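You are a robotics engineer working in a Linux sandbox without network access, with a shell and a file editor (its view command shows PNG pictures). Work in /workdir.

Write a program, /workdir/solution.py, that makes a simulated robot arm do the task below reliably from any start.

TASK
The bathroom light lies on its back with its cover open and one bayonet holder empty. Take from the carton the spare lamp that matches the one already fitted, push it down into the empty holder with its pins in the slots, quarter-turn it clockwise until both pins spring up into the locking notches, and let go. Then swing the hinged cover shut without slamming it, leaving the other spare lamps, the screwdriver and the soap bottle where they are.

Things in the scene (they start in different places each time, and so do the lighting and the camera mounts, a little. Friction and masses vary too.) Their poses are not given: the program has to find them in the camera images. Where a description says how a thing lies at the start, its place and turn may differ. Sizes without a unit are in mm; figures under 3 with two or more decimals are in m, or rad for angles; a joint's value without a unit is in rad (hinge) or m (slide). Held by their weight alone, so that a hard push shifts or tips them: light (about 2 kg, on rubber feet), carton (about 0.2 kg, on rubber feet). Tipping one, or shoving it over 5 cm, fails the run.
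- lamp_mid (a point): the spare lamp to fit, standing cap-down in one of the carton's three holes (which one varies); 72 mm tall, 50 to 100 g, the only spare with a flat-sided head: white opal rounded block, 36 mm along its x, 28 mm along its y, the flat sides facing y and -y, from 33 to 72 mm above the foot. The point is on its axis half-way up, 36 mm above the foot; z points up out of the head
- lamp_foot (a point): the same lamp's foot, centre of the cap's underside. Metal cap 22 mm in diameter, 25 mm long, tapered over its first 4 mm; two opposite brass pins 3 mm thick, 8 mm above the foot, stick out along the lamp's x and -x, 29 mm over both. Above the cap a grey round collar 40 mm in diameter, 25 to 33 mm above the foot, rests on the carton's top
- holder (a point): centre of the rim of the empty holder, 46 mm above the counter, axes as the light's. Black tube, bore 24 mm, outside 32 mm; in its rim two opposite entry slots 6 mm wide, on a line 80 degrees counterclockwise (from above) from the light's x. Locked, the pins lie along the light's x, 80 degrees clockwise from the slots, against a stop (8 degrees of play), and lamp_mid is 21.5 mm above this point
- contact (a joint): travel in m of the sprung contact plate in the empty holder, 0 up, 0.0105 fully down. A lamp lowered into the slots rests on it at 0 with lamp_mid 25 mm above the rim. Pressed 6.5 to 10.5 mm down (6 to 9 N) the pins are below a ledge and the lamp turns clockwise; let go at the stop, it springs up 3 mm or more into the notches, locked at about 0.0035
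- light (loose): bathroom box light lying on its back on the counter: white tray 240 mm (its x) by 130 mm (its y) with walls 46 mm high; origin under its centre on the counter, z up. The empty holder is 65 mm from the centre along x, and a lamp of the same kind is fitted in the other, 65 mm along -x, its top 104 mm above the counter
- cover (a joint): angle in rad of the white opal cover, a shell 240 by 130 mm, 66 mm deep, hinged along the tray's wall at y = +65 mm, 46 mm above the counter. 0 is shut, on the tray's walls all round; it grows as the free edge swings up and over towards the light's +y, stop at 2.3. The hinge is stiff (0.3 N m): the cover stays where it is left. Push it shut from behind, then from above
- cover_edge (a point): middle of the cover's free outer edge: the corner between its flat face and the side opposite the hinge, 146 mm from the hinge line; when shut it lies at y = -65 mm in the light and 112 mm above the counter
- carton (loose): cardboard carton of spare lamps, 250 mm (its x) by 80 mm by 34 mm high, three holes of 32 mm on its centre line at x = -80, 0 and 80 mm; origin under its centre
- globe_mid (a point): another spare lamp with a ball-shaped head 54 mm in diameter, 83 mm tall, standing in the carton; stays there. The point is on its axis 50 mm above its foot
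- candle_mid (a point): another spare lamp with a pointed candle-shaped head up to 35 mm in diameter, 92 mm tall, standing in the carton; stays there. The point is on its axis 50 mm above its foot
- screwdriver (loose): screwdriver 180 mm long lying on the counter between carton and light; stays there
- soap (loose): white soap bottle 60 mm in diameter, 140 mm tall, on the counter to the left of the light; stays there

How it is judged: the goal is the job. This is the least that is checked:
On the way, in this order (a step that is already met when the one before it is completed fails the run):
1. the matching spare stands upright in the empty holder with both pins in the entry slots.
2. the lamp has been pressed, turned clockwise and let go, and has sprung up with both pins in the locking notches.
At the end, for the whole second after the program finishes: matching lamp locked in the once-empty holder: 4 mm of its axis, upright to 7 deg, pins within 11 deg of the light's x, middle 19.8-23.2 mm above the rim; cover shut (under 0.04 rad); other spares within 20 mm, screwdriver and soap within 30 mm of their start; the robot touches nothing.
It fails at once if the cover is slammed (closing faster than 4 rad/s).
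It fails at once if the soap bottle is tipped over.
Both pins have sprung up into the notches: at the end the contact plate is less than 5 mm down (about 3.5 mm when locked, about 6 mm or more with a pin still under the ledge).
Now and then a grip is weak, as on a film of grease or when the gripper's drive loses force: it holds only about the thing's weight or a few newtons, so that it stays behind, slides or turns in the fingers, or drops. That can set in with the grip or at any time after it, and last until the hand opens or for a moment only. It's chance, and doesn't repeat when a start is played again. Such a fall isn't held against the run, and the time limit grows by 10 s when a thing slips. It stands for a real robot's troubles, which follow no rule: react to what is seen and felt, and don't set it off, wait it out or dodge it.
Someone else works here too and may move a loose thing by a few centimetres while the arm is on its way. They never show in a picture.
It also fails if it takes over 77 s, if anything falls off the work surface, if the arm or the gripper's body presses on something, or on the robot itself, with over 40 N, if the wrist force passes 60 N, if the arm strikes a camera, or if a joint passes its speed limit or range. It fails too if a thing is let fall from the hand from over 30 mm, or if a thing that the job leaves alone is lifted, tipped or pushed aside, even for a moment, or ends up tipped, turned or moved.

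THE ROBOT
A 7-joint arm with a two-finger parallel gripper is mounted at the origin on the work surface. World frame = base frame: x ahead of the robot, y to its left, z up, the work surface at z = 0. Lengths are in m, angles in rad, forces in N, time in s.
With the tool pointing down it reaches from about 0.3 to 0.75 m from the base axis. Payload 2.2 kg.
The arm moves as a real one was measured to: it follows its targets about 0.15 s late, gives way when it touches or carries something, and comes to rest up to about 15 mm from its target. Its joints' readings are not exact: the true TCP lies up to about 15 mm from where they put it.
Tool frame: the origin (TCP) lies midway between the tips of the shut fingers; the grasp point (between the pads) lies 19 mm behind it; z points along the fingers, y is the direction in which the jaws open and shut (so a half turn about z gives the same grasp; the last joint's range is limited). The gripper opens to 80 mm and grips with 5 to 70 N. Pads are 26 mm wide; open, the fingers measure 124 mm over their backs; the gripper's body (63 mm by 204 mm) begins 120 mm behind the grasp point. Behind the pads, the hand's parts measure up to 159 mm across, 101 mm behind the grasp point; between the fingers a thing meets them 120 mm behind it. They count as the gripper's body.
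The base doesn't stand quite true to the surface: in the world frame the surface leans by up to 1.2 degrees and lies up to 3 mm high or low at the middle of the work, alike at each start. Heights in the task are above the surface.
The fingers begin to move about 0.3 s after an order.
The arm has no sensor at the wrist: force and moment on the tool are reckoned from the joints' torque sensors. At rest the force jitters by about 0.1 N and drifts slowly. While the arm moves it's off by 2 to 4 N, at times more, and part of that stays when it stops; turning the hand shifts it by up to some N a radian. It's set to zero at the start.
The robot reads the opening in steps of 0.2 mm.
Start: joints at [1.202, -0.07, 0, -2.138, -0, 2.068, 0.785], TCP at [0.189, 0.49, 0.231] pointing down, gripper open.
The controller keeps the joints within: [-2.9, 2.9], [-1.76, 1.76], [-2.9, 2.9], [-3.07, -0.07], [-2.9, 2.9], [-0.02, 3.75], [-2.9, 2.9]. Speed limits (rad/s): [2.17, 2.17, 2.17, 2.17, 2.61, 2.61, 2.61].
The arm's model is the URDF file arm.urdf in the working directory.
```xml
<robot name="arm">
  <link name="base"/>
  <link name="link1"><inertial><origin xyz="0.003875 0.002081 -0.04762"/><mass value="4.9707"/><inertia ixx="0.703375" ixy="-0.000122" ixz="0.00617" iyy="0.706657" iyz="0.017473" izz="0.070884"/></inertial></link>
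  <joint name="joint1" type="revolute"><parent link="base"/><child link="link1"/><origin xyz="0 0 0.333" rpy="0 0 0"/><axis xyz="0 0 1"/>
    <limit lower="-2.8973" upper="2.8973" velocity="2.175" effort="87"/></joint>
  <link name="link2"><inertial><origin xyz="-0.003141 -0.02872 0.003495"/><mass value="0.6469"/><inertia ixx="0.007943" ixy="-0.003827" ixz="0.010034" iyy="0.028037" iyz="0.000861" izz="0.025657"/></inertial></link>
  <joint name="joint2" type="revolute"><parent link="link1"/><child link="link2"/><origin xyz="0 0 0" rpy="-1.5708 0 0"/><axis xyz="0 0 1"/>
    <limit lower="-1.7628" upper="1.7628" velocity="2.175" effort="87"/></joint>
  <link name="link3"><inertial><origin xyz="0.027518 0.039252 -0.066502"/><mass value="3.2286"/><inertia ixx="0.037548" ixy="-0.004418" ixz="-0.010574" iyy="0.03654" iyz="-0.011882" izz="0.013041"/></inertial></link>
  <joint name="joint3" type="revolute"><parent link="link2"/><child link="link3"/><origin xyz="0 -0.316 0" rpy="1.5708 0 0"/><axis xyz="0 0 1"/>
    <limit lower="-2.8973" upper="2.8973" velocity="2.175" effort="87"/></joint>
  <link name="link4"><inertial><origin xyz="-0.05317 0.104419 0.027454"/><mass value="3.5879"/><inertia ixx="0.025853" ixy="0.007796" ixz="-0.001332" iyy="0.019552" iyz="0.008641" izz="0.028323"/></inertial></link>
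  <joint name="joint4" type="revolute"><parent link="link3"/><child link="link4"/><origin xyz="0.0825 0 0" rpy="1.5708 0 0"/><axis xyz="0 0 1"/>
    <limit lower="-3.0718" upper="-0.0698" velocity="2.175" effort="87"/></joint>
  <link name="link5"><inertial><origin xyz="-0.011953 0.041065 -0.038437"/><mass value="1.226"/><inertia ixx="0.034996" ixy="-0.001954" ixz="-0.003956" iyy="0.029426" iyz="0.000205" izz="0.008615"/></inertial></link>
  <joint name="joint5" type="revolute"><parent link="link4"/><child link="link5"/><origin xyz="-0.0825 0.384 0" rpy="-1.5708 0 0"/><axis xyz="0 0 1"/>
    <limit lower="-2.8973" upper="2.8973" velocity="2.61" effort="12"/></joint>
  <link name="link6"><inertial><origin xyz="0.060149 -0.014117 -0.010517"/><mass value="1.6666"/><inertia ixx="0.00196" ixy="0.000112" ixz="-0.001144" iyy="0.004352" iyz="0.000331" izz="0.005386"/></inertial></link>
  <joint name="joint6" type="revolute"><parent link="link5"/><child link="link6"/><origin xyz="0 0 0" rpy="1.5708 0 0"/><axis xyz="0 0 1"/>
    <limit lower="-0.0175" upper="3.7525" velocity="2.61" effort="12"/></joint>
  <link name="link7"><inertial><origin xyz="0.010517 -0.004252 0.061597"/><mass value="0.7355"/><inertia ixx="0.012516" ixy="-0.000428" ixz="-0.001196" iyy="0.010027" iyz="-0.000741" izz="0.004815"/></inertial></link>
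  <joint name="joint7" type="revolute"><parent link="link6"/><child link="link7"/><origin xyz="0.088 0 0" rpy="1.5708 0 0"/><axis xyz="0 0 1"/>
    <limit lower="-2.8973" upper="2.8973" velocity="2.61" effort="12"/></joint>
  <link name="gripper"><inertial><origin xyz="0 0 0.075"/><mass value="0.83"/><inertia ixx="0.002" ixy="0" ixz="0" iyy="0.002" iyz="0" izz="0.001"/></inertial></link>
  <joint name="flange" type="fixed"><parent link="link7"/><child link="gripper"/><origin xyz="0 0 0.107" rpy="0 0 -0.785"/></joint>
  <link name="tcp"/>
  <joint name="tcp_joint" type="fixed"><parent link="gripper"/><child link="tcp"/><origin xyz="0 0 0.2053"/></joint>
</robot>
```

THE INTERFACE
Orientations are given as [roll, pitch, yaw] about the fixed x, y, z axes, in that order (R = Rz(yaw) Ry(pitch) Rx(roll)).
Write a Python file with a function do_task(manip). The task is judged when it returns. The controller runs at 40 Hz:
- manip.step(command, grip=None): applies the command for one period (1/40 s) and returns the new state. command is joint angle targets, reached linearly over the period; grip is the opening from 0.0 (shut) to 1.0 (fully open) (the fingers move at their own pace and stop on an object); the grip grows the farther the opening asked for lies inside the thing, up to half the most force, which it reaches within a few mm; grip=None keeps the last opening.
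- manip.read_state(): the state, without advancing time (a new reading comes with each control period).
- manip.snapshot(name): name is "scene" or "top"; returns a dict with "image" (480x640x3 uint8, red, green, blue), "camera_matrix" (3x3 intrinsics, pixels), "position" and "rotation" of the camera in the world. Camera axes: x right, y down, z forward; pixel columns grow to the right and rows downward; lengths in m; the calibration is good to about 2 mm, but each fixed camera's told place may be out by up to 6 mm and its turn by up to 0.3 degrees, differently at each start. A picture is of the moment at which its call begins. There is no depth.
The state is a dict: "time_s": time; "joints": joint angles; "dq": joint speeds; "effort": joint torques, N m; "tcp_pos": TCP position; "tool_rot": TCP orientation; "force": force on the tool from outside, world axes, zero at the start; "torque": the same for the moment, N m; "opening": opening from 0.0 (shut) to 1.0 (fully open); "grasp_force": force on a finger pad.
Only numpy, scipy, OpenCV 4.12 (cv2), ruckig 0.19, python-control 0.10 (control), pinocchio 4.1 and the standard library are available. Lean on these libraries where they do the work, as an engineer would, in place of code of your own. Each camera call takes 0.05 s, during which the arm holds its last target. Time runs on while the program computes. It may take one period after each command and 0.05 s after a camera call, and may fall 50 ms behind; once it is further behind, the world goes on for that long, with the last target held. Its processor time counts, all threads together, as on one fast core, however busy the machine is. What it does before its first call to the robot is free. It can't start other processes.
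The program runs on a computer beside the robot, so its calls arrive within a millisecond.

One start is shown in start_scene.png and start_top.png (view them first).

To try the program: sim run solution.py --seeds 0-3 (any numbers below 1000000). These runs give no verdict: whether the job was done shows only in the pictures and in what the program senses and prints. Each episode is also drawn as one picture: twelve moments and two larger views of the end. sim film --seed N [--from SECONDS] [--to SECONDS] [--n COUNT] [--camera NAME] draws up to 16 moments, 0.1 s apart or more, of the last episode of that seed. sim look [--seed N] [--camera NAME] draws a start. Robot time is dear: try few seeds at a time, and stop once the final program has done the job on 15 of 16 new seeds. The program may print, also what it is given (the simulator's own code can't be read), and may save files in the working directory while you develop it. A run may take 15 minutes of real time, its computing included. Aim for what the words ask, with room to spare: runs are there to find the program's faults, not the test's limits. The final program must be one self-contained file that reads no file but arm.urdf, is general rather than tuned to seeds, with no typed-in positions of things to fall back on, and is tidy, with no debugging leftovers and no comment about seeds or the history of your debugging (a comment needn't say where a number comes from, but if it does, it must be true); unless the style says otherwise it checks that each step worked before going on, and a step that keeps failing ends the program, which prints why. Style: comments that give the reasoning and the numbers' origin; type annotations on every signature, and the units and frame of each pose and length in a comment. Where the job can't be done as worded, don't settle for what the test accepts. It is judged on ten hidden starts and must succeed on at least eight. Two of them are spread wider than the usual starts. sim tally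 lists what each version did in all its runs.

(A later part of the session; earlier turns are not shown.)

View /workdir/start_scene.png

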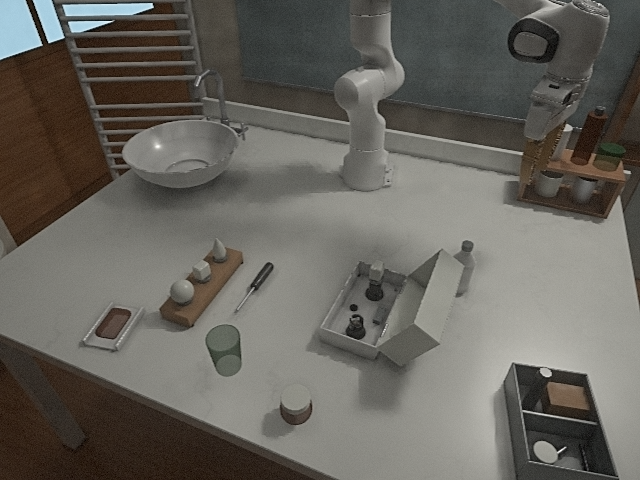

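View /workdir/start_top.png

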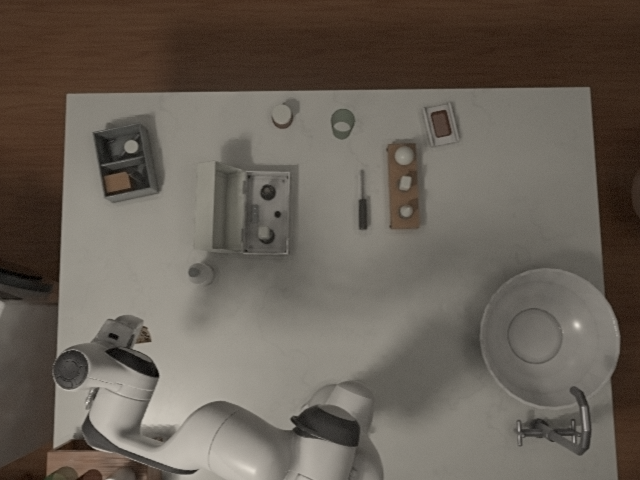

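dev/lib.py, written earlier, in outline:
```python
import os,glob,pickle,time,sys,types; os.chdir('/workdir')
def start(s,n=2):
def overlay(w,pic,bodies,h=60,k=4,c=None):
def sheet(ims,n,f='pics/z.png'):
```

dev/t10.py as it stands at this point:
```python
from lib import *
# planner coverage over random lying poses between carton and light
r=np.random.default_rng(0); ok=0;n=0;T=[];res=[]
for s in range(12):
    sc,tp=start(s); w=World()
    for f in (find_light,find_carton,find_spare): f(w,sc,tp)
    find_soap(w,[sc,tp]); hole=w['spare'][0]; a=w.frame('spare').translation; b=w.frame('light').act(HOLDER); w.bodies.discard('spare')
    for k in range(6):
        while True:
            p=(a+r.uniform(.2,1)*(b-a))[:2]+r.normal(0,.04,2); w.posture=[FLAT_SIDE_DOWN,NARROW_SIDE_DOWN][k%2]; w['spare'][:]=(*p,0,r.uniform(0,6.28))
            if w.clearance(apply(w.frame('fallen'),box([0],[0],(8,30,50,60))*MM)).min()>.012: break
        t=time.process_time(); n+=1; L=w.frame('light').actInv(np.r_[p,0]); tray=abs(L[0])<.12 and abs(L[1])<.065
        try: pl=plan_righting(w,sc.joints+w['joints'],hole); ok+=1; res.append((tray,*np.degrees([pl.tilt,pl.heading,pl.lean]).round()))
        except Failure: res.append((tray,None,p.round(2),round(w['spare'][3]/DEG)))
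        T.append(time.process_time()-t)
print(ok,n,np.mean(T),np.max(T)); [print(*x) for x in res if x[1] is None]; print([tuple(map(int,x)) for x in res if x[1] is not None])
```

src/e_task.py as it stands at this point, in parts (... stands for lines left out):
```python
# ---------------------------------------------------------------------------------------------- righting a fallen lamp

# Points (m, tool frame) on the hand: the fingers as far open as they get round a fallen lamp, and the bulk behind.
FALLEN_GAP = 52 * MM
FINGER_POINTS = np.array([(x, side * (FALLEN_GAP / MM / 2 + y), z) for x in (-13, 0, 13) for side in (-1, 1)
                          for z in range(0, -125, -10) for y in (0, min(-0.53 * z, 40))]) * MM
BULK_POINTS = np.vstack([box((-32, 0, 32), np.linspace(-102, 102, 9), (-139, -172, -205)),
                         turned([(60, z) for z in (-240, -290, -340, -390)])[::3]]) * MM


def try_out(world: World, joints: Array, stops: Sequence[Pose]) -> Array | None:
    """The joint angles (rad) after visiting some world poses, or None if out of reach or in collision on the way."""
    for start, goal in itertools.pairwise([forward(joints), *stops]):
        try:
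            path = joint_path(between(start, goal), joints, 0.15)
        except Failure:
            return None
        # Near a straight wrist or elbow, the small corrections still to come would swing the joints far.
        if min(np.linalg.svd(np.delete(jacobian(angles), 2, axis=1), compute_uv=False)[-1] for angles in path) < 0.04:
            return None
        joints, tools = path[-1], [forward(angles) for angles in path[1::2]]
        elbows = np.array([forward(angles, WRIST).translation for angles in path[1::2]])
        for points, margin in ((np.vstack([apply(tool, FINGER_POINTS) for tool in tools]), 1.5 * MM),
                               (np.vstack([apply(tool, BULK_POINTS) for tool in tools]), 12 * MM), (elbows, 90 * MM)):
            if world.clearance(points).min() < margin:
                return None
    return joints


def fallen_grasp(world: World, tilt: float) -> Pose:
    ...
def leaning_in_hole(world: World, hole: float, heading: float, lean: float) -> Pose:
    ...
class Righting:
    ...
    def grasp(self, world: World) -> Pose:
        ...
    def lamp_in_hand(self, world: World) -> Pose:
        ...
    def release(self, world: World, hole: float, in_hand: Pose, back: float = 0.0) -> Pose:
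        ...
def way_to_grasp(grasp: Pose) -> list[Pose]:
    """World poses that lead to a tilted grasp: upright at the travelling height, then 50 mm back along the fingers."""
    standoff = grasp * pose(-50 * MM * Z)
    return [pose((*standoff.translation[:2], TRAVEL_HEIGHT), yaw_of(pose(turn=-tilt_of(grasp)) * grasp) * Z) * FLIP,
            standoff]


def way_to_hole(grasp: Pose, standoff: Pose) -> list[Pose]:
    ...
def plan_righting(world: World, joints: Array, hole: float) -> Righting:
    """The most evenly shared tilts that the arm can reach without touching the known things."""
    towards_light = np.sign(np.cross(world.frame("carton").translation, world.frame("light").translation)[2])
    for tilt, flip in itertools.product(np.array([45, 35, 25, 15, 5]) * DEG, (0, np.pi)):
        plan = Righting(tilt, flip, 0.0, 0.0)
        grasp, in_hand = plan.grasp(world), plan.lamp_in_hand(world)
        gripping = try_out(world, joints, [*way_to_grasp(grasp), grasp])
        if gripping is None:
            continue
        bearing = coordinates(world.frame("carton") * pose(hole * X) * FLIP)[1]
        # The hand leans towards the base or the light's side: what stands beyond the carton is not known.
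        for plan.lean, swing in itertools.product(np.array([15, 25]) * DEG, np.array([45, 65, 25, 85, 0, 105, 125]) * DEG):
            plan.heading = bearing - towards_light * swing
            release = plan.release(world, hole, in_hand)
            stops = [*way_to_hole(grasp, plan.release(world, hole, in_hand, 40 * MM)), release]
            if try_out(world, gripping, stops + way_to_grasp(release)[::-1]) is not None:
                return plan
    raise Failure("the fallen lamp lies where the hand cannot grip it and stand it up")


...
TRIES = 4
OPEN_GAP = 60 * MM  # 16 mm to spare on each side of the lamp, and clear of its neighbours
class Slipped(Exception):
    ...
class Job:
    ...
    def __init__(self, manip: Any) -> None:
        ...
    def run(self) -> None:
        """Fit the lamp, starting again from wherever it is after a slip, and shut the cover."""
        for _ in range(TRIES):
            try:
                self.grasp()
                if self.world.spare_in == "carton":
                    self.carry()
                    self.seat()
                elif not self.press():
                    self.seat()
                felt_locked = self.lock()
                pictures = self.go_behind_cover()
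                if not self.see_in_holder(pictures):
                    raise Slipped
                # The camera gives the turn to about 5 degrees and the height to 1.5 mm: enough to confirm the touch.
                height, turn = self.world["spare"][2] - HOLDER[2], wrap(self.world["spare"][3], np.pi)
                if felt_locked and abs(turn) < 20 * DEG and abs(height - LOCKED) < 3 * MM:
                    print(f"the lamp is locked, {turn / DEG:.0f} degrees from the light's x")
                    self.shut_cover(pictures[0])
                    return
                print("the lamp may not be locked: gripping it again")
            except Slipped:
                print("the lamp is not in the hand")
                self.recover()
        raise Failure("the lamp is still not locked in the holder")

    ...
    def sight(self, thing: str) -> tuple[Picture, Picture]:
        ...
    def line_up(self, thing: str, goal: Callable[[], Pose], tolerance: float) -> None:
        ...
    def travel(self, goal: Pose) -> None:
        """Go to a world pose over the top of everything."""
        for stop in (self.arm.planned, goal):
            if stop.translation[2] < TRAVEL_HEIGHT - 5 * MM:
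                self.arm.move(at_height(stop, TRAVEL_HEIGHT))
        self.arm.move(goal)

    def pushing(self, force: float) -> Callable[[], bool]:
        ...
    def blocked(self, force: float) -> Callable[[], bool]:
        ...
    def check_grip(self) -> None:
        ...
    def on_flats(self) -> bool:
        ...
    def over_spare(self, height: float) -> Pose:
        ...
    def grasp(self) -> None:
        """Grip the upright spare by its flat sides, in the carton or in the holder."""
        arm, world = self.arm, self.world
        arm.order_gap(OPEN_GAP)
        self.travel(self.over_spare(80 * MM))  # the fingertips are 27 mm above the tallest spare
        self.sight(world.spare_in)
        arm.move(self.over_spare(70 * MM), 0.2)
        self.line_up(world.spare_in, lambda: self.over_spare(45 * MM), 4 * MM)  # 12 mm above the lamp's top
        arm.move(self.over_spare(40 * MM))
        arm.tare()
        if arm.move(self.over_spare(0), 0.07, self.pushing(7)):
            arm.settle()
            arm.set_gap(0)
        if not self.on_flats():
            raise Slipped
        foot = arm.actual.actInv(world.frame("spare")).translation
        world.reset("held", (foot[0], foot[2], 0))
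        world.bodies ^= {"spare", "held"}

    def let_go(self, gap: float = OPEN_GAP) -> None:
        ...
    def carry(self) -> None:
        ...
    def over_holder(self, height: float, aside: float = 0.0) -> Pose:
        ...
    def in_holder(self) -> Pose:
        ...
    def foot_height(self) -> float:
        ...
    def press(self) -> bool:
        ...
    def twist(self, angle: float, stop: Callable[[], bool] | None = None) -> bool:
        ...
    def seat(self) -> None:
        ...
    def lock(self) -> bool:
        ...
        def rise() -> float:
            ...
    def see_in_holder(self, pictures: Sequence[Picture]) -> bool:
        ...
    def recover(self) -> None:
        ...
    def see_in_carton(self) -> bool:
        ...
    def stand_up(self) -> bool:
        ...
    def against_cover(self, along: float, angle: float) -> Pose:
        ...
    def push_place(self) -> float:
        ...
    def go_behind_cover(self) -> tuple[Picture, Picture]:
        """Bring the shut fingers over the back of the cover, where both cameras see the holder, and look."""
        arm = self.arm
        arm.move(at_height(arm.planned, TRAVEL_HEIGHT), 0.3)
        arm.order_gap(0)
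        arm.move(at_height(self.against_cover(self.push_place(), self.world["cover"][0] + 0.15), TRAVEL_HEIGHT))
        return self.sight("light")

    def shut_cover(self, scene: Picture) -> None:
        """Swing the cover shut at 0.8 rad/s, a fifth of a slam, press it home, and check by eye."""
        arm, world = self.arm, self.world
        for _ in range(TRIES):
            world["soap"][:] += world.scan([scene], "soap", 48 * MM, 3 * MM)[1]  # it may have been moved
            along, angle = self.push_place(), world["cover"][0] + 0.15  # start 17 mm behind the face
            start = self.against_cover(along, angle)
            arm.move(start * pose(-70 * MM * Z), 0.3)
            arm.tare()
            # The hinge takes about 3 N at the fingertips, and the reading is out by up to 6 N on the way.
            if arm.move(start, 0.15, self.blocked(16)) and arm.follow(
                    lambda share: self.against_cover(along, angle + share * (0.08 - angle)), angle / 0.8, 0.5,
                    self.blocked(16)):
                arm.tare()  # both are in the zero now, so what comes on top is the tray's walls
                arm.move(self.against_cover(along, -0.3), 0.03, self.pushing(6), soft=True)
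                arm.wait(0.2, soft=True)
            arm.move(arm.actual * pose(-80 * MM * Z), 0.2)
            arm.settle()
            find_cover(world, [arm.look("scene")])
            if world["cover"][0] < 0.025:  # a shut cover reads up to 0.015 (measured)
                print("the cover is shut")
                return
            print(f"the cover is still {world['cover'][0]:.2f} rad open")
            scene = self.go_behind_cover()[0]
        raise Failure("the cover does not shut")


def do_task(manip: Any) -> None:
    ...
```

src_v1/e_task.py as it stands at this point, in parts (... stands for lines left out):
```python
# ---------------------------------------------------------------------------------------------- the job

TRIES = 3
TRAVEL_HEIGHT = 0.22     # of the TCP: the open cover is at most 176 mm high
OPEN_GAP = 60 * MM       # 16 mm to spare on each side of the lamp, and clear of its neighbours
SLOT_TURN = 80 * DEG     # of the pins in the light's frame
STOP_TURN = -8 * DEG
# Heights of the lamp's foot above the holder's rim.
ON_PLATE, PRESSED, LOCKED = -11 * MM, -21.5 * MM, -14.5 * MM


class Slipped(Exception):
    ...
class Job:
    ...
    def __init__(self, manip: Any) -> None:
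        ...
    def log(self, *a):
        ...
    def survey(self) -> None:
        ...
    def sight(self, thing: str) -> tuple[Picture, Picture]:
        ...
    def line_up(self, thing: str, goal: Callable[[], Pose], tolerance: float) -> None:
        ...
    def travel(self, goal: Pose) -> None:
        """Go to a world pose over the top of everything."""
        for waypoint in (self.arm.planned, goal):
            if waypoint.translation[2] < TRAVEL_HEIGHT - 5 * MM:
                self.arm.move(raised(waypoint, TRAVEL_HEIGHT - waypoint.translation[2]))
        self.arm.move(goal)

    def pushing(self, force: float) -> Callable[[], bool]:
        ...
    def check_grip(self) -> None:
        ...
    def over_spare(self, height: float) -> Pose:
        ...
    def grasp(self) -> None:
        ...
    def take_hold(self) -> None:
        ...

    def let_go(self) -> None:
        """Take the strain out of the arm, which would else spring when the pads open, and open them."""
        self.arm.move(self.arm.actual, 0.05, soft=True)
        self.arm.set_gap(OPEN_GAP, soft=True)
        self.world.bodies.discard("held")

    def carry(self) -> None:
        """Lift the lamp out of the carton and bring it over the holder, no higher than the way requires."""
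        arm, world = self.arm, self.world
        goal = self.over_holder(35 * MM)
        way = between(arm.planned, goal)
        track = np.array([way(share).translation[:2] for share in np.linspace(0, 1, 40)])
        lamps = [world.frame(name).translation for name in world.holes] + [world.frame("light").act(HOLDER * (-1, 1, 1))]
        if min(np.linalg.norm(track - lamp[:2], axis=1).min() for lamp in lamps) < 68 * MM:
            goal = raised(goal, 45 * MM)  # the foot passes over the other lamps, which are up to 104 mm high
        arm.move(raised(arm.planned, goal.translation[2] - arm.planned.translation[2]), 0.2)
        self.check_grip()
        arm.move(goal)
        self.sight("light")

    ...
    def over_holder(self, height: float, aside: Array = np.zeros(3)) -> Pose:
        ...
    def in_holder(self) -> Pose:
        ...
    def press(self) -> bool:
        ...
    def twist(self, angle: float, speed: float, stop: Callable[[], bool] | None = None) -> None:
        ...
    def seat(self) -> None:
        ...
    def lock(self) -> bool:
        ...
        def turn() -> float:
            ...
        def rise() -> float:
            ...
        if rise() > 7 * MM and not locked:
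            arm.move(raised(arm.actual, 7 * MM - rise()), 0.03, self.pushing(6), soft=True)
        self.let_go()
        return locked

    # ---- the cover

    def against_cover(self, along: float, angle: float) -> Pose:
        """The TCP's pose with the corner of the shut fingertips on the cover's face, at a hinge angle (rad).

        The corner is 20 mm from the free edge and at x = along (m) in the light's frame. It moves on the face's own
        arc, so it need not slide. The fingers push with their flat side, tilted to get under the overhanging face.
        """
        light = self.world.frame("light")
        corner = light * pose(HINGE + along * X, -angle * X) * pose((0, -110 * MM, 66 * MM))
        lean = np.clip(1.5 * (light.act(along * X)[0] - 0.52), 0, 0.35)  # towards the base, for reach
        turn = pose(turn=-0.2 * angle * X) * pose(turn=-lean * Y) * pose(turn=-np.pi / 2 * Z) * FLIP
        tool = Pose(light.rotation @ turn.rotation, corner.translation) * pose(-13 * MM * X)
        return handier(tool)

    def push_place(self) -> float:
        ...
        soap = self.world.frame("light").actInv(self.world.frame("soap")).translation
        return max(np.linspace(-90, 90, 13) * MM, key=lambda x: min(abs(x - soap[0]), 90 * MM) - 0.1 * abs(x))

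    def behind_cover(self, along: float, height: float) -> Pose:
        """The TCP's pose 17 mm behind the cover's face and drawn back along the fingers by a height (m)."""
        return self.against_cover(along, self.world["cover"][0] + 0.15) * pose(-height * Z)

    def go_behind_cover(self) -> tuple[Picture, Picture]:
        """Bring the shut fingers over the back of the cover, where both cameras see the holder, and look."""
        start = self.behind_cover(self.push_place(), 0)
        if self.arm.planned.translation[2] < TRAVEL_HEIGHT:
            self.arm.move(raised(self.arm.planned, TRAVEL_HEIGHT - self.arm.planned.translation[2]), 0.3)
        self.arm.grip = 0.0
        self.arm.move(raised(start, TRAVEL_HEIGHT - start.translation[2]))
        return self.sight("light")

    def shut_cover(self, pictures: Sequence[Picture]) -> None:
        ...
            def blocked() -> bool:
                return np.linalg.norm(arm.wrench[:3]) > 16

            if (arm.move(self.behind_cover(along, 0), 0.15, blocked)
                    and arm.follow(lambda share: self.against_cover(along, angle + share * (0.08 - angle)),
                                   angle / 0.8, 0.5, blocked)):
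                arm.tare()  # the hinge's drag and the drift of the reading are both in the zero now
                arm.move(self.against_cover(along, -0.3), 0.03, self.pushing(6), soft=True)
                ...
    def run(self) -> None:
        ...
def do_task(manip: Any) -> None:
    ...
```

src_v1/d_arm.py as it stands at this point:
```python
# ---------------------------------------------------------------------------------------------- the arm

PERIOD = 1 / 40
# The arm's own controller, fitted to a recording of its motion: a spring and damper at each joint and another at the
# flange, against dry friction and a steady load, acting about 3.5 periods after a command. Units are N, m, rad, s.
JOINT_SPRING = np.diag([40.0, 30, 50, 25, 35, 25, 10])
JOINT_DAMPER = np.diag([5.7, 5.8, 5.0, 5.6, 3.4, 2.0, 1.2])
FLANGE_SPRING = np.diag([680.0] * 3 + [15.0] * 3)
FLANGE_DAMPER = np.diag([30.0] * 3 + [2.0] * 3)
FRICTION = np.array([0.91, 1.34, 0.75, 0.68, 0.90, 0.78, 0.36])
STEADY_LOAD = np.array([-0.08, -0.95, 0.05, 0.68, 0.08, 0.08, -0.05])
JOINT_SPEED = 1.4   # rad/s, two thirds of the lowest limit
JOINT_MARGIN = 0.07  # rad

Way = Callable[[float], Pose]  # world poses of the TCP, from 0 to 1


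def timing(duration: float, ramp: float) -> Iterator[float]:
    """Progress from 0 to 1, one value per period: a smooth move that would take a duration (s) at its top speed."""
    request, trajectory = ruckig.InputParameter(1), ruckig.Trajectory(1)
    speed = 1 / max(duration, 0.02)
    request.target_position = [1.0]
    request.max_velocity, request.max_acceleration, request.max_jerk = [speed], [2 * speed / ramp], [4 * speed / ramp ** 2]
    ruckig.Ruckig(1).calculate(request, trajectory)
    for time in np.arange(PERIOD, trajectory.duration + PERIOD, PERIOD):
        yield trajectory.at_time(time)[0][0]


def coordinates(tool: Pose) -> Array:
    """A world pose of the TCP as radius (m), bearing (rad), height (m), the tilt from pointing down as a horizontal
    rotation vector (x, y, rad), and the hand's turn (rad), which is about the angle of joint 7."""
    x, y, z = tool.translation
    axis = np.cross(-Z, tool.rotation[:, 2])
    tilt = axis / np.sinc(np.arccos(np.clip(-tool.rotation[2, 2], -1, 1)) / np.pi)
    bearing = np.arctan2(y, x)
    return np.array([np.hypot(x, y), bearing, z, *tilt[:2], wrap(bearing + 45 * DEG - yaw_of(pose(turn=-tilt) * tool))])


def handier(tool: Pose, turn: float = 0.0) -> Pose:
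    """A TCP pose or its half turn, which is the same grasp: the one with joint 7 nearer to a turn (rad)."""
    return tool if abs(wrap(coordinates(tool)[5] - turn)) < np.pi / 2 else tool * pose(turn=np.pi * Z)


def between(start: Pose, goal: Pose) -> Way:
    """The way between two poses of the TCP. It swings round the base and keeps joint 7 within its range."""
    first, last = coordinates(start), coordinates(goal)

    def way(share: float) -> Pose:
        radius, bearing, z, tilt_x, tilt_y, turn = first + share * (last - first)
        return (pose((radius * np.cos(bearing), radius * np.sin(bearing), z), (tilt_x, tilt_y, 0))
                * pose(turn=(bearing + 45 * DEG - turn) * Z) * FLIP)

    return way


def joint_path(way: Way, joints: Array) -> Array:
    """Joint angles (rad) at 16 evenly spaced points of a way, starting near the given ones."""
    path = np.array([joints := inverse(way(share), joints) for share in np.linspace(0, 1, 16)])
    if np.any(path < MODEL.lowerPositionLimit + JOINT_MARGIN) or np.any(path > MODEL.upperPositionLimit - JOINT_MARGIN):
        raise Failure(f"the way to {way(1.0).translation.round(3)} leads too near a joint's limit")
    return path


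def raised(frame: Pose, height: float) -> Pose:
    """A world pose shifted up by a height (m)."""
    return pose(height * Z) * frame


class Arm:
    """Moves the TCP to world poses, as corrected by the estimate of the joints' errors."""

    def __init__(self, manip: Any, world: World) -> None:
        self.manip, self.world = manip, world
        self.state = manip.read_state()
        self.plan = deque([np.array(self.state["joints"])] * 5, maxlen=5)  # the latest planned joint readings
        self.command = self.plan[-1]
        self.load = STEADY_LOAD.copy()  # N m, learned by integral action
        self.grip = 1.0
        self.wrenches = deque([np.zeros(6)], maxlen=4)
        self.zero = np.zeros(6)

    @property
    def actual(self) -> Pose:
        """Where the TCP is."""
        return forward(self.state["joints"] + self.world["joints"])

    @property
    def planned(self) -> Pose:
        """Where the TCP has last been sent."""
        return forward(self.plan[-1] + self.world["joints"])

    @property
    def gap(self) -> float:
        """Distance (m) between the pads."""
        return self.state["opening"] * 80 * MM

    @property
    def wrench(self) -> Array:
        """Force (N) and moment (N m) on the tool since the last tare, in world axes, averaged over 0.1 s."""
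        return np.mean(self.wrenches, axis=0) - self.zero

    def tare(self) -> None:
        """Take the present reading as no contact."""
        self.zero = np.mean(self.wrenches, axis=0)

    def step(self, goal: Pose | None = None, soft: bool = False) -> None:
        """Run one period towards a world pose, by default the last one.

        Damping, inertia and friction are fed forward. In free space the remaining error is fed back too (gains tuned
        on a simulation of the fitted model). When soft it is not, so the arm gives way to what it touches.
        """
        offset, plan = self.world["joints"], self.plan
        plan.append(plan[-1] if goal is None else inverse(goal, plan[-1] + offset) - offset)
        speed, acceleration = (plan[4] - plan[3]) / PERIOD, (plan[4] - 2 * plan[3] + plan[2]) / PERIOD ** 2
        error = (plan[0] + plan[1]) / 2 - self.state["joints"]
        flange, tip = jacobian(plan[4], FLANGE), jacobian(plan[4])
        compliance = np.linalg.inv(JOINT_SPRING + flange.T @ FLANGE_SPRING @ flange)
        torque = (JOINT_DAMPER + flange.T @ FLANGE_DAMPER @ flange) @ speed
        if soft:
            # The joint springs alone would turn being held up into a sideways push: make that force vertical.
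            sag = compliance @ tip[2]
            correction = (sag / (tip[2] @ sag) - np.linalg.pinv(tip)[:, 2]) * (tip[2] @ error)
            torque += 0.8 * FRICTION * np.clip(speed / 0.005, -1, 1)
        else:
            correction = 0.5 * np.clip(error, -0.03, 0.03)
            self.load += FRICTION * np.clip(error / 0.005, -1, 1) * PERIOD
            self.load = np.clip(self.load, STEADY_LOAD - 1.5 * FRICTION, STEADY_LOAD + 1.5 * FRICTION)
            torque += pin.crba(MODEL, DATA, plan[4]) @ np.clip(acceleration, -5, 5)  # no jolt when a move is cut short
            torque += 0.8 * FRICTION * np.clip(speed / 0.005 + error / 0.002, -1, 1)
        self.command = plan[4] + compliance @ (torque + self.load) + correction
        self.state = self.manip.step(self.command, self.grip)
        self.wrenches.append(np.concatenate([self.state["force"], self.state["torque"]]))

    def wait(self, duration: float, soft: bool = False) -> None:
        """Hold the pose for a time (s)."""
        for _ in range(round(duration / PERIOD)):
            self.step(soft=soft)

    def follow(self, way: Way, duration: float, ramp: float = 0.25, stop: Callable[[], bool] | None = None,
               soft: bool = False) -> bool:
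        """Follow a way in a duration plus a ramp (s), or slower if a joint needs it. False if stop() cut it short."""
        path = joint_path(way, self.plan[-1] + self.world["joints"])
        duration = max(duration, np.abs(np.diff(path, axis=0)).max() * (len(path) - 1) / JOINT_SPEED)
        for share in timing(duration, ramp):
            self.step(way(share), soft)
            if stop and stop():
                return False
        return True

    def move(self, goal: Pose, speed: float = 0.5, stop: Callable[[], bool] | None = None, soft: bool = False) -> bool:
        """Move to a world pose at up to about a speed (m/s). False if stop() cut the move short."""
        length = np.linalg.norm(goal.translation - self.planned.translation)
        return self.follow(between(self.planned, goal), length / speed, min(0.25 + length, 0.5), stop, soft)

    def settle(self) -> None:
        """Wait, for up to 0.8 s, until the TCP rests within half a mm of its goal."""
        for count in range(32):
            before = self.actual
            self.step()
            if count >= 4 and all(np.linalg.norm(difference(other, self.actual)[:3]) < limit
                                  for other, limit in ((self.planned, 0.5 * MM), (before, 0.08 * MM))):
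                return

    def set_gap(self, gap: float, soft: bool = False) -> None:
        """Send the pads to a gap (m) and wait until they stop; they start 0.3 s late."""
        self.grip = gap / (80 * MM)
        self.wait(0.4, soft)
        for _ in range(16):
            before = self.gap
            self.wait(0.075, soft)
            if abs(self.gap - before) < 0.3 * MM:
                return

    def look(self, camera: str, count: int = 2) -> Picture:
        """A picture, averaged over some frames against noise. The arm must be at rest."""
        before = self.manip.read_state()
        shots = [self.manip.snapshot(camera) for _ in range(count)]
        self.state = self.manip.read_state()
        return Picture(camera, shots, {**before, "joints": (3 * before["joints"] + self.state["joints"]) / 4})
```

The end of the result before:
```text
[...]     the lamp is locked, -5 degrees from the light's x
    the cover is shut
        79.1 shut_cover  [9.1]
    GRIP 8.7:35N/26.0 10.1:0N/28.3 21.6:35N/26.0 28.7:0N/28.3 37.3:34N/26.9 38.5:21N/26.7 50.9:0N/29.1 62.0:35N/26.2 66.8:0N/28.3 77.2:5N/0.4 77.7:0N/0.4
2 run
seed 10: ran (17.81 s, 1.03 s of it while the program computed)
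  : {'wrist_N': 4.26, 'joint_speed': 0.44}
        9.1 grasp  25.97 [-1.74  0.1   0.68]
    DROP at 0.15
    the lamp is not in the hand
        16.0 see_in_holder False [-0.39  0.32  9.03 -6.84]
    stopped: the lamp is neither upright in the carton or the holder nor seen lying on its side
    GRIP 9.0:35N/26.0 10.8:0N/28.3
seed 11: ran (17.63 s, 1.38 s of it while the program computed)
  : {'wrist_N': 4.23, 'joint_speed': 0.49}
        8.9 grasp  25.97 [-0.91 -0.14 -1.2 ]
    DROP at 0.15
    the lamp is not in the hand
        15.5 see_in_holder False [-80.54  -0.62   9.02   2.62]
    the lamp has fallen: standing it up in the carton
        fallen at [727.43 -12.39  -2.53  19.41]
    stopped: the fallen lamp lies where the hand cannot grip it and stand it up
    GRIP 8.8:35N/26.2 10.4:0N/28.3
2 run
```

```bash
cd /workdir; python3 - <<'E'
s=open('src/e_task.py').read()
s=s.replace('''                if self.world.spare_in == "carton":
                    self.carry()
''','''                if self.world.spare_in == "carton":
                    if not self.lift():
                        continue
                    self.carry()
''')
a=s.index("    def carry("); b=s.index("        arm.move(goal)\n        self.check_grip()")
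s=s[:a]+'''    def carry_goal(self) -> Pose:
        """The TCP's world pose over the holder, no higher than the way there requires, in case the lamp drops."""
        world, goal = self.world, self.over_holder(35 * MM)
        way = between(self.arm.planned, goal)
        track = np.array([way(share).translation[:2] for share in np.linspace(0, 1, 40)])
        lamps = [world.frame(name).translation for name in world.holes] + [world.frame("light").act(-HOLDER)]
        # The collar and a globe take 47 mm between their axes, and the light may be moved meanwhile.
        if min(np.linalg.norm(track - lamp[:2], axis=1).min() for lamp in lamps) < 75 * MM:
            return raised(goal, 45 * MM)  # over the other lamps, which are up to 104 mm high
        return goal

    def lift(self) -> bool:
        """Lift the lamp out of the carton. False if the grip proved weak and the lamp stands in its hole again."""
        arm, grasp = self.arm, self.arm.planned
        arm.move(at_height(grasp, self.carry_goal().translation[2]), 0.2)
        if arm.state["grasp_force"] > FIRM_GRIP and self.on_flats():
            return True
        print("the grip is weak: taking the lamp afresh")
        if arm.gap > 20 * MM:
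            arm.tare()
            arm.move(grasp, 0.07, lambda: arm.wrench[2] > 6 or arm.gap < 20 * MM)
            arm.wait(0.2, soft=True)
        self.let_go()
        arm.move(raised(grasp, 80 * MM), 0.2)
        if not self.see_in_carton():
            raise Slipped
        return False

    def carry(self) -> None:
        """Bring the lifted lamp over the holder."""
        arm, goal = self.arm, self.carry_goal()
'''+s[b:]
s=s.replace("OPEN_GAP = 60 * MM  # 16 mm to spare on each side of the lamp, and clear of its neighbours","OPEN_GAP = 60 * MM  # 16 mm to spare on each side of the lamp, and clear of its neighbours\nFIRM_GRIP = 28.0    # N on a pad; a sound grip reads 35, and weak ones have read 3 to 21")
s=s.replace('''        self.travel(self.over_spare(80 * MM))  # the fingertips are 27 mm above the tallest spare
        self.sight(world.spare_in)
''','''        if np.linalg.norm(difference(self.over_spare(80 * MM), arm.planned)[:3]) > 20 * MM:
            self.travel(self.over_spare(80 * MM))  # the fingertips are 27 mm above the tallest spare
        self.sight(world.spare_in)
''')
s=s.replace("np.array([15, 25]) * DEG","np.array([15, 25, 33]) * DEG").replace("[45, 35, 25, 15, 5]","[45, 35, 25, 15, 8, 0]")
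s=s.replace('''        for plan.lean, swing in itertools.product(np.array([15, 25, 33]) * DEG, np.array([45, 65, 25, 85, 0, 105, 125]) * DEG):
            plan.heading = bearing - towards_light * swing
''','''        for lean, swing in itertools.product((15, 25, 33), (45, 65, 25, 85, 0, 105, 125)):  # degrees
            plan.lean, plan.heading = lean * DEG, bearing - towards_light * swing * DEG
''')
open('src/e_task.py','w').write(s)
E
cat > dev/t12.py <<'E'
from lib import *
ims=[]
for s in sys.argv[1:]:
    _,P=run('d'+s); w=P[2][1]; first=P[1][0]; places={n:w.frame(n) for n in('light','carton')}; hole=w['spare'][0]
    k=[i for i,(p,_) in enumerate(P) if i>2 and abs(p.joints[0]-1.2)<.03][0]
    sc,tp=P[k][0],P[k+1][0]; w=P[k][1]; w.bodies-={'spare','held'}
    for n in places: follow_thing(w,sc,n)
    sp=list(changes(w,tp,first,places)); r=find_fallen(w,sc,tp,iter(sp)); print(s,np.array(sp).ravel(),r)
    if r:
        try: p=plan_righting(w,sc.joints+w['joints'],hole); print(np.degrees([p.tilt,p.heading,p.lean]))
        except Failure as e: print(e)
    ims+=[overlay(w,p,[],h=50,k=4,c=p.project(w.camera(p).actInv(np.r_[sp[0],.02])[None])[0]) for p in (sc,tp)]
sheet(ims,4)
E
OMP_NUM_THREADS=1 python3 dev/t12.py 5 10 11;  OMP_NUM_THREADS=1 python3 dev/t10.py | head -1
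```

View /workdir/pics/z.png

```text
5 [ 0.51 -0.11  0.63 -0.14  0.21  0.71  0.28  0.27  0.17  0.79] True
the fallen lamp lies where the hand cannot grip it and stand it up
10 [ 0.79 -0.04] False
11 [ 0.58 -0.07  0.72 -0.01  0.19  0.77] True
the fallen lamp lies where the hand cannot grip it and stand it up
58 72 0.10972321455555559 0.4141444570000008
```

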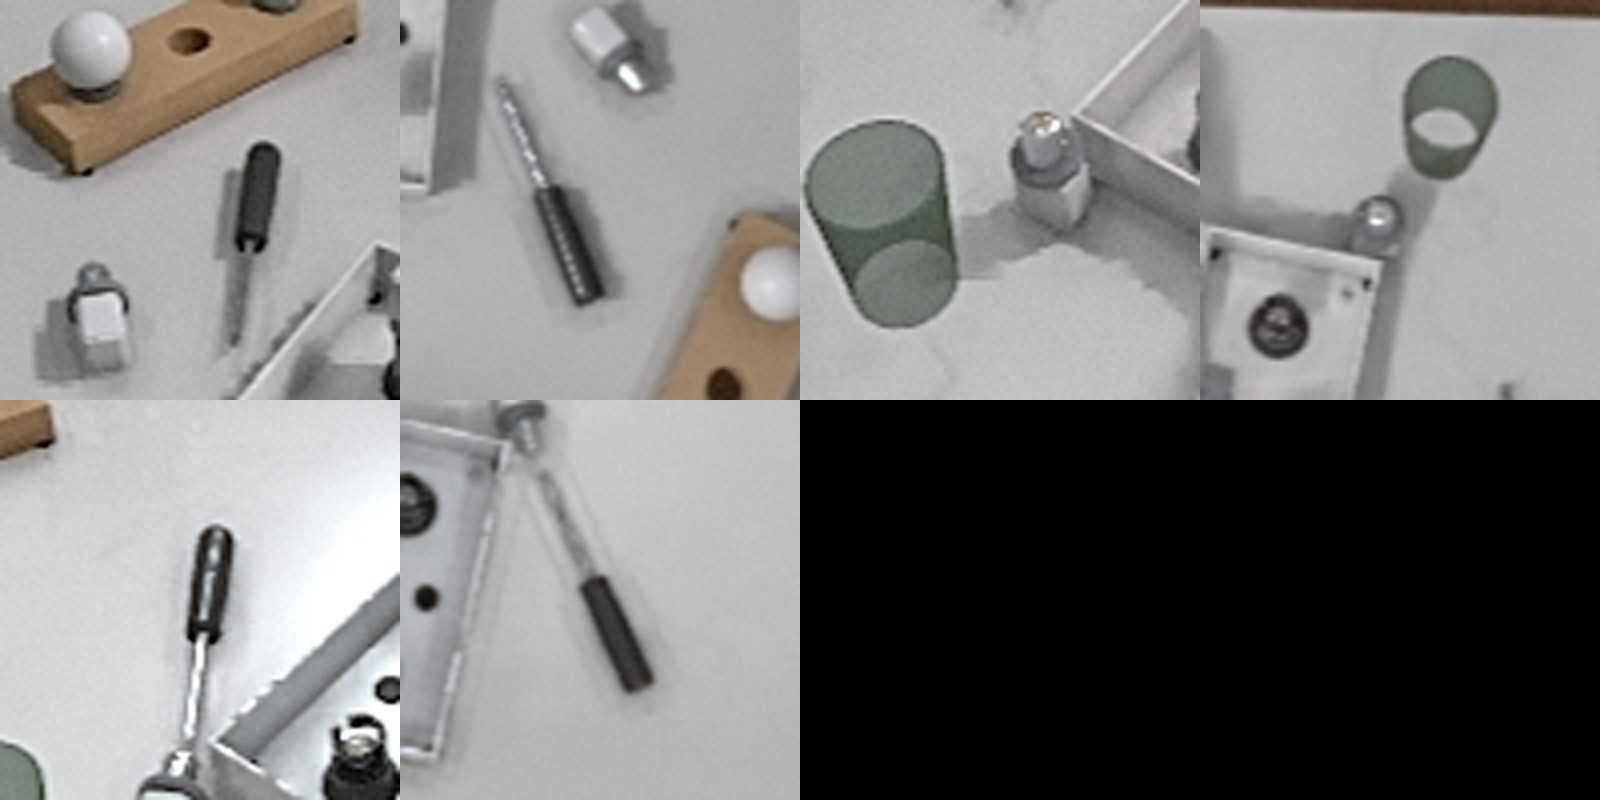

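```bash
cd /workdir; cat > dev/t13.py <<'E'
exec(open('dev/t12.py').read().split("    if r:")[0])
def why(j,stops):
    for i,(a,b) in enumerate(itertools.pairwise([forward(j),*stops])):
        try: path=joint_path(between(a,b),j,.15)
        except Failure as e: return f'{i}:'+str(e)[-12:],None
        sv=min(np.linalg.svd(np.delete(jacobian(q),2,axis=1),compute_uv=False)[-1] for q in path)
        if sv<.04: return f'{i}:sv%.3f'%sv,None
        j2=try_out(w,j,[b])
        if j2 is None: return f'{i}:coll',None
        j=j2
    return 'ok',j
for tilt,flip in itertools.product(np.array([45,35,25,15,0])*DEG,(0,np.pi)):
    p=Righting(tilt,flip,0,0); g=p.grasp(w); ih=p.lamp_in_hand(w); r,j=why(sc.joints,[*way_to_grasp(g),g]); o=[]
    if j is not None:
        for sw in (45,65,85,105,125):
            p.lean=25*DEG; p.heading=-.48-sw*DEG; rel=p.release(w,hole,ih); o.append(why(j,[*way_to_hole(g,p.release(w,hole,ih,.04)),rel]+way_to_grasp(rel)[::-1])[0])
    print(round(tilt/DEG),flip>0,r,o)
E
OMP_NUM_THREADS=1 python3 dev/t13.py 5
cat > dev/t14.py <<'E'
from lib import *
# kinematic dry run of the nominal job over a widened layout range
r=np.random.default_rng(1); bad=0; worst=[]
for k in range(400):
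    j=Job.__new__(Job); w=j.world=World(); w['light'][:]=(r.uniform(.38,.70),r.uniform(-.05,.24),r.uniform(-25,25)*DEG); w['cover'][:]=r.uniform(1.8,2.3)
    w['carton'][:]=(r.uniform(.33,.70),r.uniform(-.48,-.12),r.uniform(-50,50)*DEG); w['spare'][:]=(r.choice(HOLES),0,.009,r.uniform(-40,40)*DEG); w['soap'][:]=(r.uniform(.35,.6),r.uniform(.3,.48)); w['held'][:]=(0,.039,0)
    if not .3<np.hypot(*w.frame('spare').translation[:2])<.77: continue
    q=np.array([1.202,-.07,0,-2.138,0,2.068,.785]); a=w['cover'][0]+.15; al=j.push_place(); st=j.against_cover(al,a); end=w.frame('light')*pose(HOLDER-.0215*Z,-14*DEG*Z)*w.in_hand().inverse()
    stops=[at_height(j.over_spare(0),.22),j.over_spare(0),at_height(j.over_spare(0),.165),j.over_holder(.08),j.over_holder(-.035),end,at_height(end,.22),at_height(st,.22),st*pose(-.07*Z),st]+[j.against_cover(al,x) for x in np.linspace(a,-.2,8)]+[j.against_cover(al,0)*pose(-.08*Z)]
    try:
        m=-9
        for i,g in enumerate(stops): p=joint_path(between(forward(q),g),q); q=p[-1]; m=max(m,p[:,3].max())
        worst.append(m)
    except Failure as e: bad+=1; print(i,w['light']*[1,1,57],np.hypot(*g.translation[:2]).round(3),round(al,3),str(e)[-14:])
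print(bad,len(worst),np.sort(worst)[-10:])
E
OMP_NUM_THREADS=1 python3 dev/t14.py
```

```text
5 [ 0.51 -0.11  0.63 -0.14  0.21  0.71  0.28  0.27  0.17  0.79] True
45 False 1:out of reach []
45 True 0:oint's limit []
35 False 1:out of reach []
35 True 0:oint's limit []
25 False ok ["1:oint's limit", "1:oint's limit", "1:oint's limit", "1:oint's limit", "1:oint's limit"]
25 True 0:oint's limit []
15 False ok ["1:oint's limit", "1:oint's limit", "1:oint's limit", "1:oint's limit", "1:oint's limit"]
15 True 0:oint's limit []
0 False ok ["1:oint's limit", "1:oint's limit", "1:oint's limit", "1:oint's limit", "1:oint's limit"]
0 True 0:oint's limit []
7 [  0.54   0.23 -17.7 ] 0.736 0.0 s out of reach
7 [  0.64   0.01 -20.81] 0.735 0.0 s out of reach
7 [  0.61   0.19 -10.85] 0.77 0.03 s out of reach
7 [  0.63   0.1  -17.46] 0.748 0.0 s out of reach
7 [  0.52   0.15 -17.09] 0.727 0.09 s out of reach
7 [ 0.59  0.22 -7.49] 0.745 0.0 s out of reach
7 [ 0.56  0.23 -2.09] 0.716 0.0 s out of reach
7 [  0.58   0.09 -23.03] 0.715 0.0 s out of reach
7 [ 0.6   0.19 -7.09] 0.739 0.0 s out of reach
7 [  0.56   0.12 -18.33] 0.692 0.0 s out of reach
7 [  0.47   0.23 -11.74] 0.666 0.0 s out of reach
7 [  0.69   0.24 -22.76] 0.876 0.0 s out of reach
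7 [  0.65   0.08 -24.69] 0.772 0.0 s out of reach
7 [  0.7    0.09 -10.12] 0.786 0.0 s out of reach
7 [  0.69   0.19 -24.38] 0.856 0.0 s out of reach
7 [  0.53   0.22 -12.26] 0.699 0.0 s out of reach
7 [0.66 0.23 2.11] 0.78 0.0 s out of reach
7 [  0.63   0.13 -14.46] 0.754 0.0 s out of reach
7 [  0.51   0.14 -21.72] 0.67 0.0 s out of reach
7 [  0.62   0.18 -23.99] 0.776 0.0 s out of reach
7 [  0.63   0.16 -10.1 ] 0.749 0.0 s out of reach
7 [  0.55   0.2  -21.29] 0.733 0.0 s out of reach
7 [  0.56   0.08 -24.43] 0.695 0.0 s out of reach
7 [ 0.59  0.15 -7.48] 0.759 0.06 s out of reach
7 [  0.65  -0.01 -22.48] 0.747 0.0 s out of reach
17 [  0.38   0.12 -14.57] 0.305 -0.09  joint's limit
7 [  0.68   0.08 -18.74] 0.787 0.0 s out of reach
7 [  0.49   0.18 -15.07] 0.711 0.075 s out of reach
7 [  0.65   0.22 -13.19] 0.807 0.0 s out of reach
7 [  0.67   0.11 -11.84] 0.771 0.0 s out of reach
7 [  0.6    0.17 -13.89] 0.737 0.0 s out of reach
7 [  0.61   0.2  -11.92] 0.775 0.015 s out of reach
7 [  0.61   0.13 -12.73] 0.733 0.0 s out of reach
7 [  0.64   0.21 -22.46] 0.812 0.0 s out of reach
7 [  0.66   0.2  -19.44] 0.818 0.0 s out of reach
7 [  0.52   0.18 -17.19] 0.717 0.06 s out of reach
7 [  0.54   0.17 -16.09] 0.702 0.0 s out of reach
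7 [  0.62   0.16 -15.45] 0.763 0.0 s out of reach
7 [  0.62   0.18 -11.89] 0.755 0.0 s out of reach
7 [  0.67   0.12 -16.45] 0.786 0.0 s out of reach
7 [  0.61   0.18 -20.86] 0.77 0.0 s out of reach
7 [  0.59   0.19 -11.89] 0.736 0.0 s out of reach
7 [  0.5    0.23 -20.6 ] 0.701 0.0 s out of reach
7 [  0.5    0.16 -18.5 ] 0.691 0.045 s out of reach
7 [  0.63  -0.   -24.28] 0.729 0.0 s out of reach
7 [  0.66   0.13 -21.51] 0.792 0.0 s out of reach
7 [ 0.62  0.21 -2.69] 0.749 0.0 s out of reach
7 [  0.6    0.12 -18.65] 0.725 0.0 s out of reach
7 [  0.58   0.2  -22.59] 0.753 0.0 s out of reach
7 [  0.67   0.2  -14.37] 0.807 0.0 s out of reach
7 [  0.61   0.2  -22.18] 0.79 0.0 s out of reach
7 [  0.6    0.15 -23.66] 0.75 0.0 s out of reach
6 [ 0.68  0.23 21.55] 0.783 0.0 s out of reach
7 [  0.56   0.2  -24.43] 0.76 0.03 s out of reach
7 [  0.67   0.1  -14.5 ] 0.776 0.0 s out of reach
7 [  0.64   0.14 -19.36] 0.782 0.0 s out of reach
7 [  0.66   0.12 -11.66] 0.769 0.0 s out of reach
7 [  0.53   0.19 -23.74] 0.661 -0.075 s out of reach
58 308 [-0.79 -0.77 -0.77 -0.75 -0.73 -0.65 -0.63 -0.62 -0.56 -0.56]
```

```bash
cd /workdir; python3 - <<'E'
s=open('src/d_arm.py').read()
s=s.replace('''class Arm:''','''def overhead(tool: Pose) -> Pose:
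    """A world pose of the TCP taken to the travelling height, and drawn in to the 0.74 m that is in easy reach there."""
    spot = tool.translation[:2] * min(1.0, 0.74 / np.hypot(*tool.translation[:2]))
    return Pose(tool.rotation, np.append(spot, TRAVEL_HEIGHT))


def stretch(tool: Pose) -> float:
    """Distance (m) from shoulder to wrist for a world pose of the TCP; 0.72 is a straight arm. Lengths from the URDF."""
    axis = tool.rotation[:, 2]
    span = tool.translation - 0.3123 * axis - 0.333 * Z
    return float(np.hypot(span @ axis, np.linalg.norm(np.cross(span, axis)) - 0.088))


class Arm:''')
open('src/d_arm.py','w').write(s)
s=open('src/e_task.py').read()
s=s.replace('''    return [pose((*standoff.translation[:2], TRAVEL_HEIGHT), yaw_of(pose(turn=-tilt_of(grasp)) * grasp) * Z) * FLIP,
            standoff]''','''    return [overhead(Pose(pin.exp3(-tilt_of(grasp)) @ grasp.rotation, standoff.translation)), standoff]''')
s=s.replace("self.arm.move(at_height(stop, TRAVEL_HEIGHT))","self.arm.move(overhead(stop))")
a=s.index("    def against_cover"); b=s.index("    def go_behind_cover")
s=s[:a]+s[b:]
s=s.replace('''        arm.move(at_height(arm.planned, TRAVEL_HEIGHT), 0.3)
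        arm.order_gap(0)
        arm.move(at_height(self.against_cover(self.push_place(), self.world["cover"][0] + 0.15), TRAVEL_HEIGHT))
''','''        arm.move(overhead(arm.planned), 0.3)
        arm.order_gap(0)
        arm.move(plan_push(self.world).above(self.world))
''')
s=s.replace('''            along, angle = self.push_place(), world["cover"][0] + 0.15  # start 17 mm behind the face
            start = self.against_cover(along, angle)
            arm.move(start * pose(-70 * MM * Z), 0.3)
''','''            push, angle = plan_push(world), world["cover"][0] + RUN_UP
            start = push.tool(world, angle)
            if np.linalg.norm(push.above(world).translation - arm.planned.translation) > 20 * MM:
                arm.move(push.above(world))
            arm.move(start * pose(-70 * MM * Z), 0.3)
''').replace('''            if arm.move(start, 0.15, self.blocked(16)) and arm.follow(
                    lambda share: self.against_cover(along, angle + share * (0.08 - angle)), angle / 0.8, 0.5,
                    self.blocked(16)):''','''            if arm.move(start, 0.15, self.blocked(16)) and arm.follow(
                    lambda share: push.tool(world, angle + share * (0.08 - angle)), angle / 0.8, 0.5, self.blocked(16)):''').replace("self.against_cover(along, -0.3)","push.tool(world, -0.3)")
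a=s.index("# Points (m, tool frame) on the hand"); b=s.index("def try_out")
s=s[:a]+'''FALLEN_GAP = 52 * MM  # round a fallen lamp: 8 mm to spare on each side of its 36 mm
# Points (m, tool frame) on the gripper's body and the wrist behind it.
BULK_POINTS = np.vstack([box((-32, 0, 32), np.linspace(-102, 102, 9), (-139, -172, -205)),
                         turned([(60, z) for z in (-240, -290, -340, -390)])[::3]]) * MM


def finger_points(gap: float) -> Array:
    """Points (m, tool frame) on the pads and the backs of the fingers at a gap (m)."""
    return np.array([(x, side * (gap / MM / 2 + y), z) for x in (-13, 0, 13) for side in (-1, 1)
                     for z in range(0, -125, -10) for y in (0, min(-0.53 * z, 40))]) * MM


'''+s[b:]
s=s.replace("apply(tool, FINGER_POINTS)","apply(tool, fingers)").replace('''on the way."""
    for start, goal in itertools.pairwise''','''on the way."""
    fingers = finger_points(FALLEN_GAP)
    for start, goal in itertools.pairwise''').replace("elbows","wrists")
s=s.replace('''# ---------------------------------------------------------------------------------------------- the job
''','''# ---------------------------------------------------------------------------------------------- pushing the cover

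RUN_UP = 0.15  # rad about the hinge: the fingertips start 17 mm behind the cover's face


@dataclass
class Push:
    """How the shut fingers push the cover: with their flat side, the tips' corner 20 mm from the free edge.
    The corner moves on the face's own arc, so it need not slide, and ends up pressing from above."""
    along: float  # m, the light's x of the place
    lean: float   # rad towards the light's -x, which brings the wrist nearer to the base
    tilt: float   # rad per rad of the hinge, to get under the face while it overhangs

    def tool(self, world: World, angle: float) -> Pose:
        """The TCP's world pose at a hinge angle (rad)."""
        light = world.frame("light")
        corner = light * pose(HINGE + self.along * X, -angle * X) * pose((0, -110 * MM, 66 * MM))
        turn = pose(turn=-self.tilt * angle * X) * pose(turn=-self.lean * Y) * pose(turn=np.pi / 2 * Z) * FLIP
        return Pose(light.rotation @ turn.rotation, corner.translation) * pose(13 * MM * X)

    def above(self, world: World) -> Pose:
        """The TCP's world pose at the travelling height over the start, not yet tilted."""
        return overhead(Pose(self.tool(world, 0).rotation, self.tool(world, world["cover"][0] + RUN_UP).translation))


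def plan_push(world: World) -> Push:
    """The most central and upright push that keeps the arm in easy reach and the hand well clear of the soap."""
    hand, angle = np.vstack([finger_points(0), BULK_POINTS]), world["cover"][0] + RUN_UP

    def cost(push: Push) -> float:
        start = push.tool(world, angle)
        points = apply(world.frame("soap").actInv(start), hand)
        soap_gap = np.maximum(np.hypot(points[:, 0], points[:, 1]) - 30 * MM, points[:, 2] - 140 * MM).min()
        spans = [stretch(tool) for tool in (push.above(world), start * pose(-70 * MM * Z), push.tool(world, 0))]
        lacking = max(45 * MM - soap_gap, 0) + 3 * max(max(spans) - 0.68, 0) + 3 * max(0.29 - min(spans), 0)  # m
        return 20 * lacking + abs(push.along) + 0.15 * push.lean - 1.5 * push.tilt

    choices = itertools.product(np.linspace(-90, 90, 7) * MM, (0, 0.15, 0.3, 0.45, 0.6), (0.2, 0.13))
    return min((Push(*choice) for choice in choices), key=cost)


# ---------------------------------------------------------------------------------------------- the job
''')
open('src/e_task.py','w').write(s)
s=open('dev/t14.py').read()
s=s.replace("al=j.push_place(); st=j.against_cover(al,a)","pu=plan_push(w); al=pu.along; st=pu.tool(w,a)").replace("j.against_cover(al,","pu.tool(w,").replace("at_height(end,.22),at_height(st,.22)","overhead(end),pu.above(w)").replace("at_height(j.over_spare(0),.22)","overhead(j.over_spare(0))").replace("a,-.2,8","a,-.3,8")
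s=s.replace("    q=np.array([1.202","    if np.hypot(*w.frame('light').act(HOLDER)[:2])>.78 or w.frame('light').actInv(w.frame('soap')).translation[1]<.21: continue\n    q=np.array([1.202")
s=s.replace("        worst.append(m)","        worst.append(m); pts=apply(w.frame('soap').actInv(st),np.vstack([finger_points(0),BULK_POINTS])); G.append((np.maximum(np.hypot(pts[:,0],pts[:,1])-.03,pts[:,2]-.14).min()*1e3,pu.lean,pu.tilt))").replace("bad=0;","bad=0; G=[];")
s+="G=np.array(G); print(np.sort(G[:,0])[:10],np.unique(G[:,1:],axis=0,return_counts=True)); t=time.process_time(); plan_push(w); print(time.process_time()-t)"
open('dev/t14.py','w').write(s)
E
OMP_NUM_THREADS=1 python3 dev/t14.py
```

```text
0 276 [-1.09 -1.09 -1.08 -1.08 -1.07 -1.06 -1.04 -1.   -0.99 -0.97]
[10.53 18.59 18.85 23.45 25.05 26.6  26.99 28.29 28.39 28.39] (array([[0.  , 0.13],
       [0.  , 0.2 ],
       [0.15, 0.13],
       [0.15, 0.2 ],
       [0.3 , 0.13],
       [0.3 , 0.2 ],
       [0.45, 0.13],
       [0.45, 0.2 ],
       [0.6 , 0.13],
       [0.6 , 0.2 ]]), array([ 19, 167,   6,  37,   7,  19,   3,  12,   1,   5]))
0.012283764000000197
```

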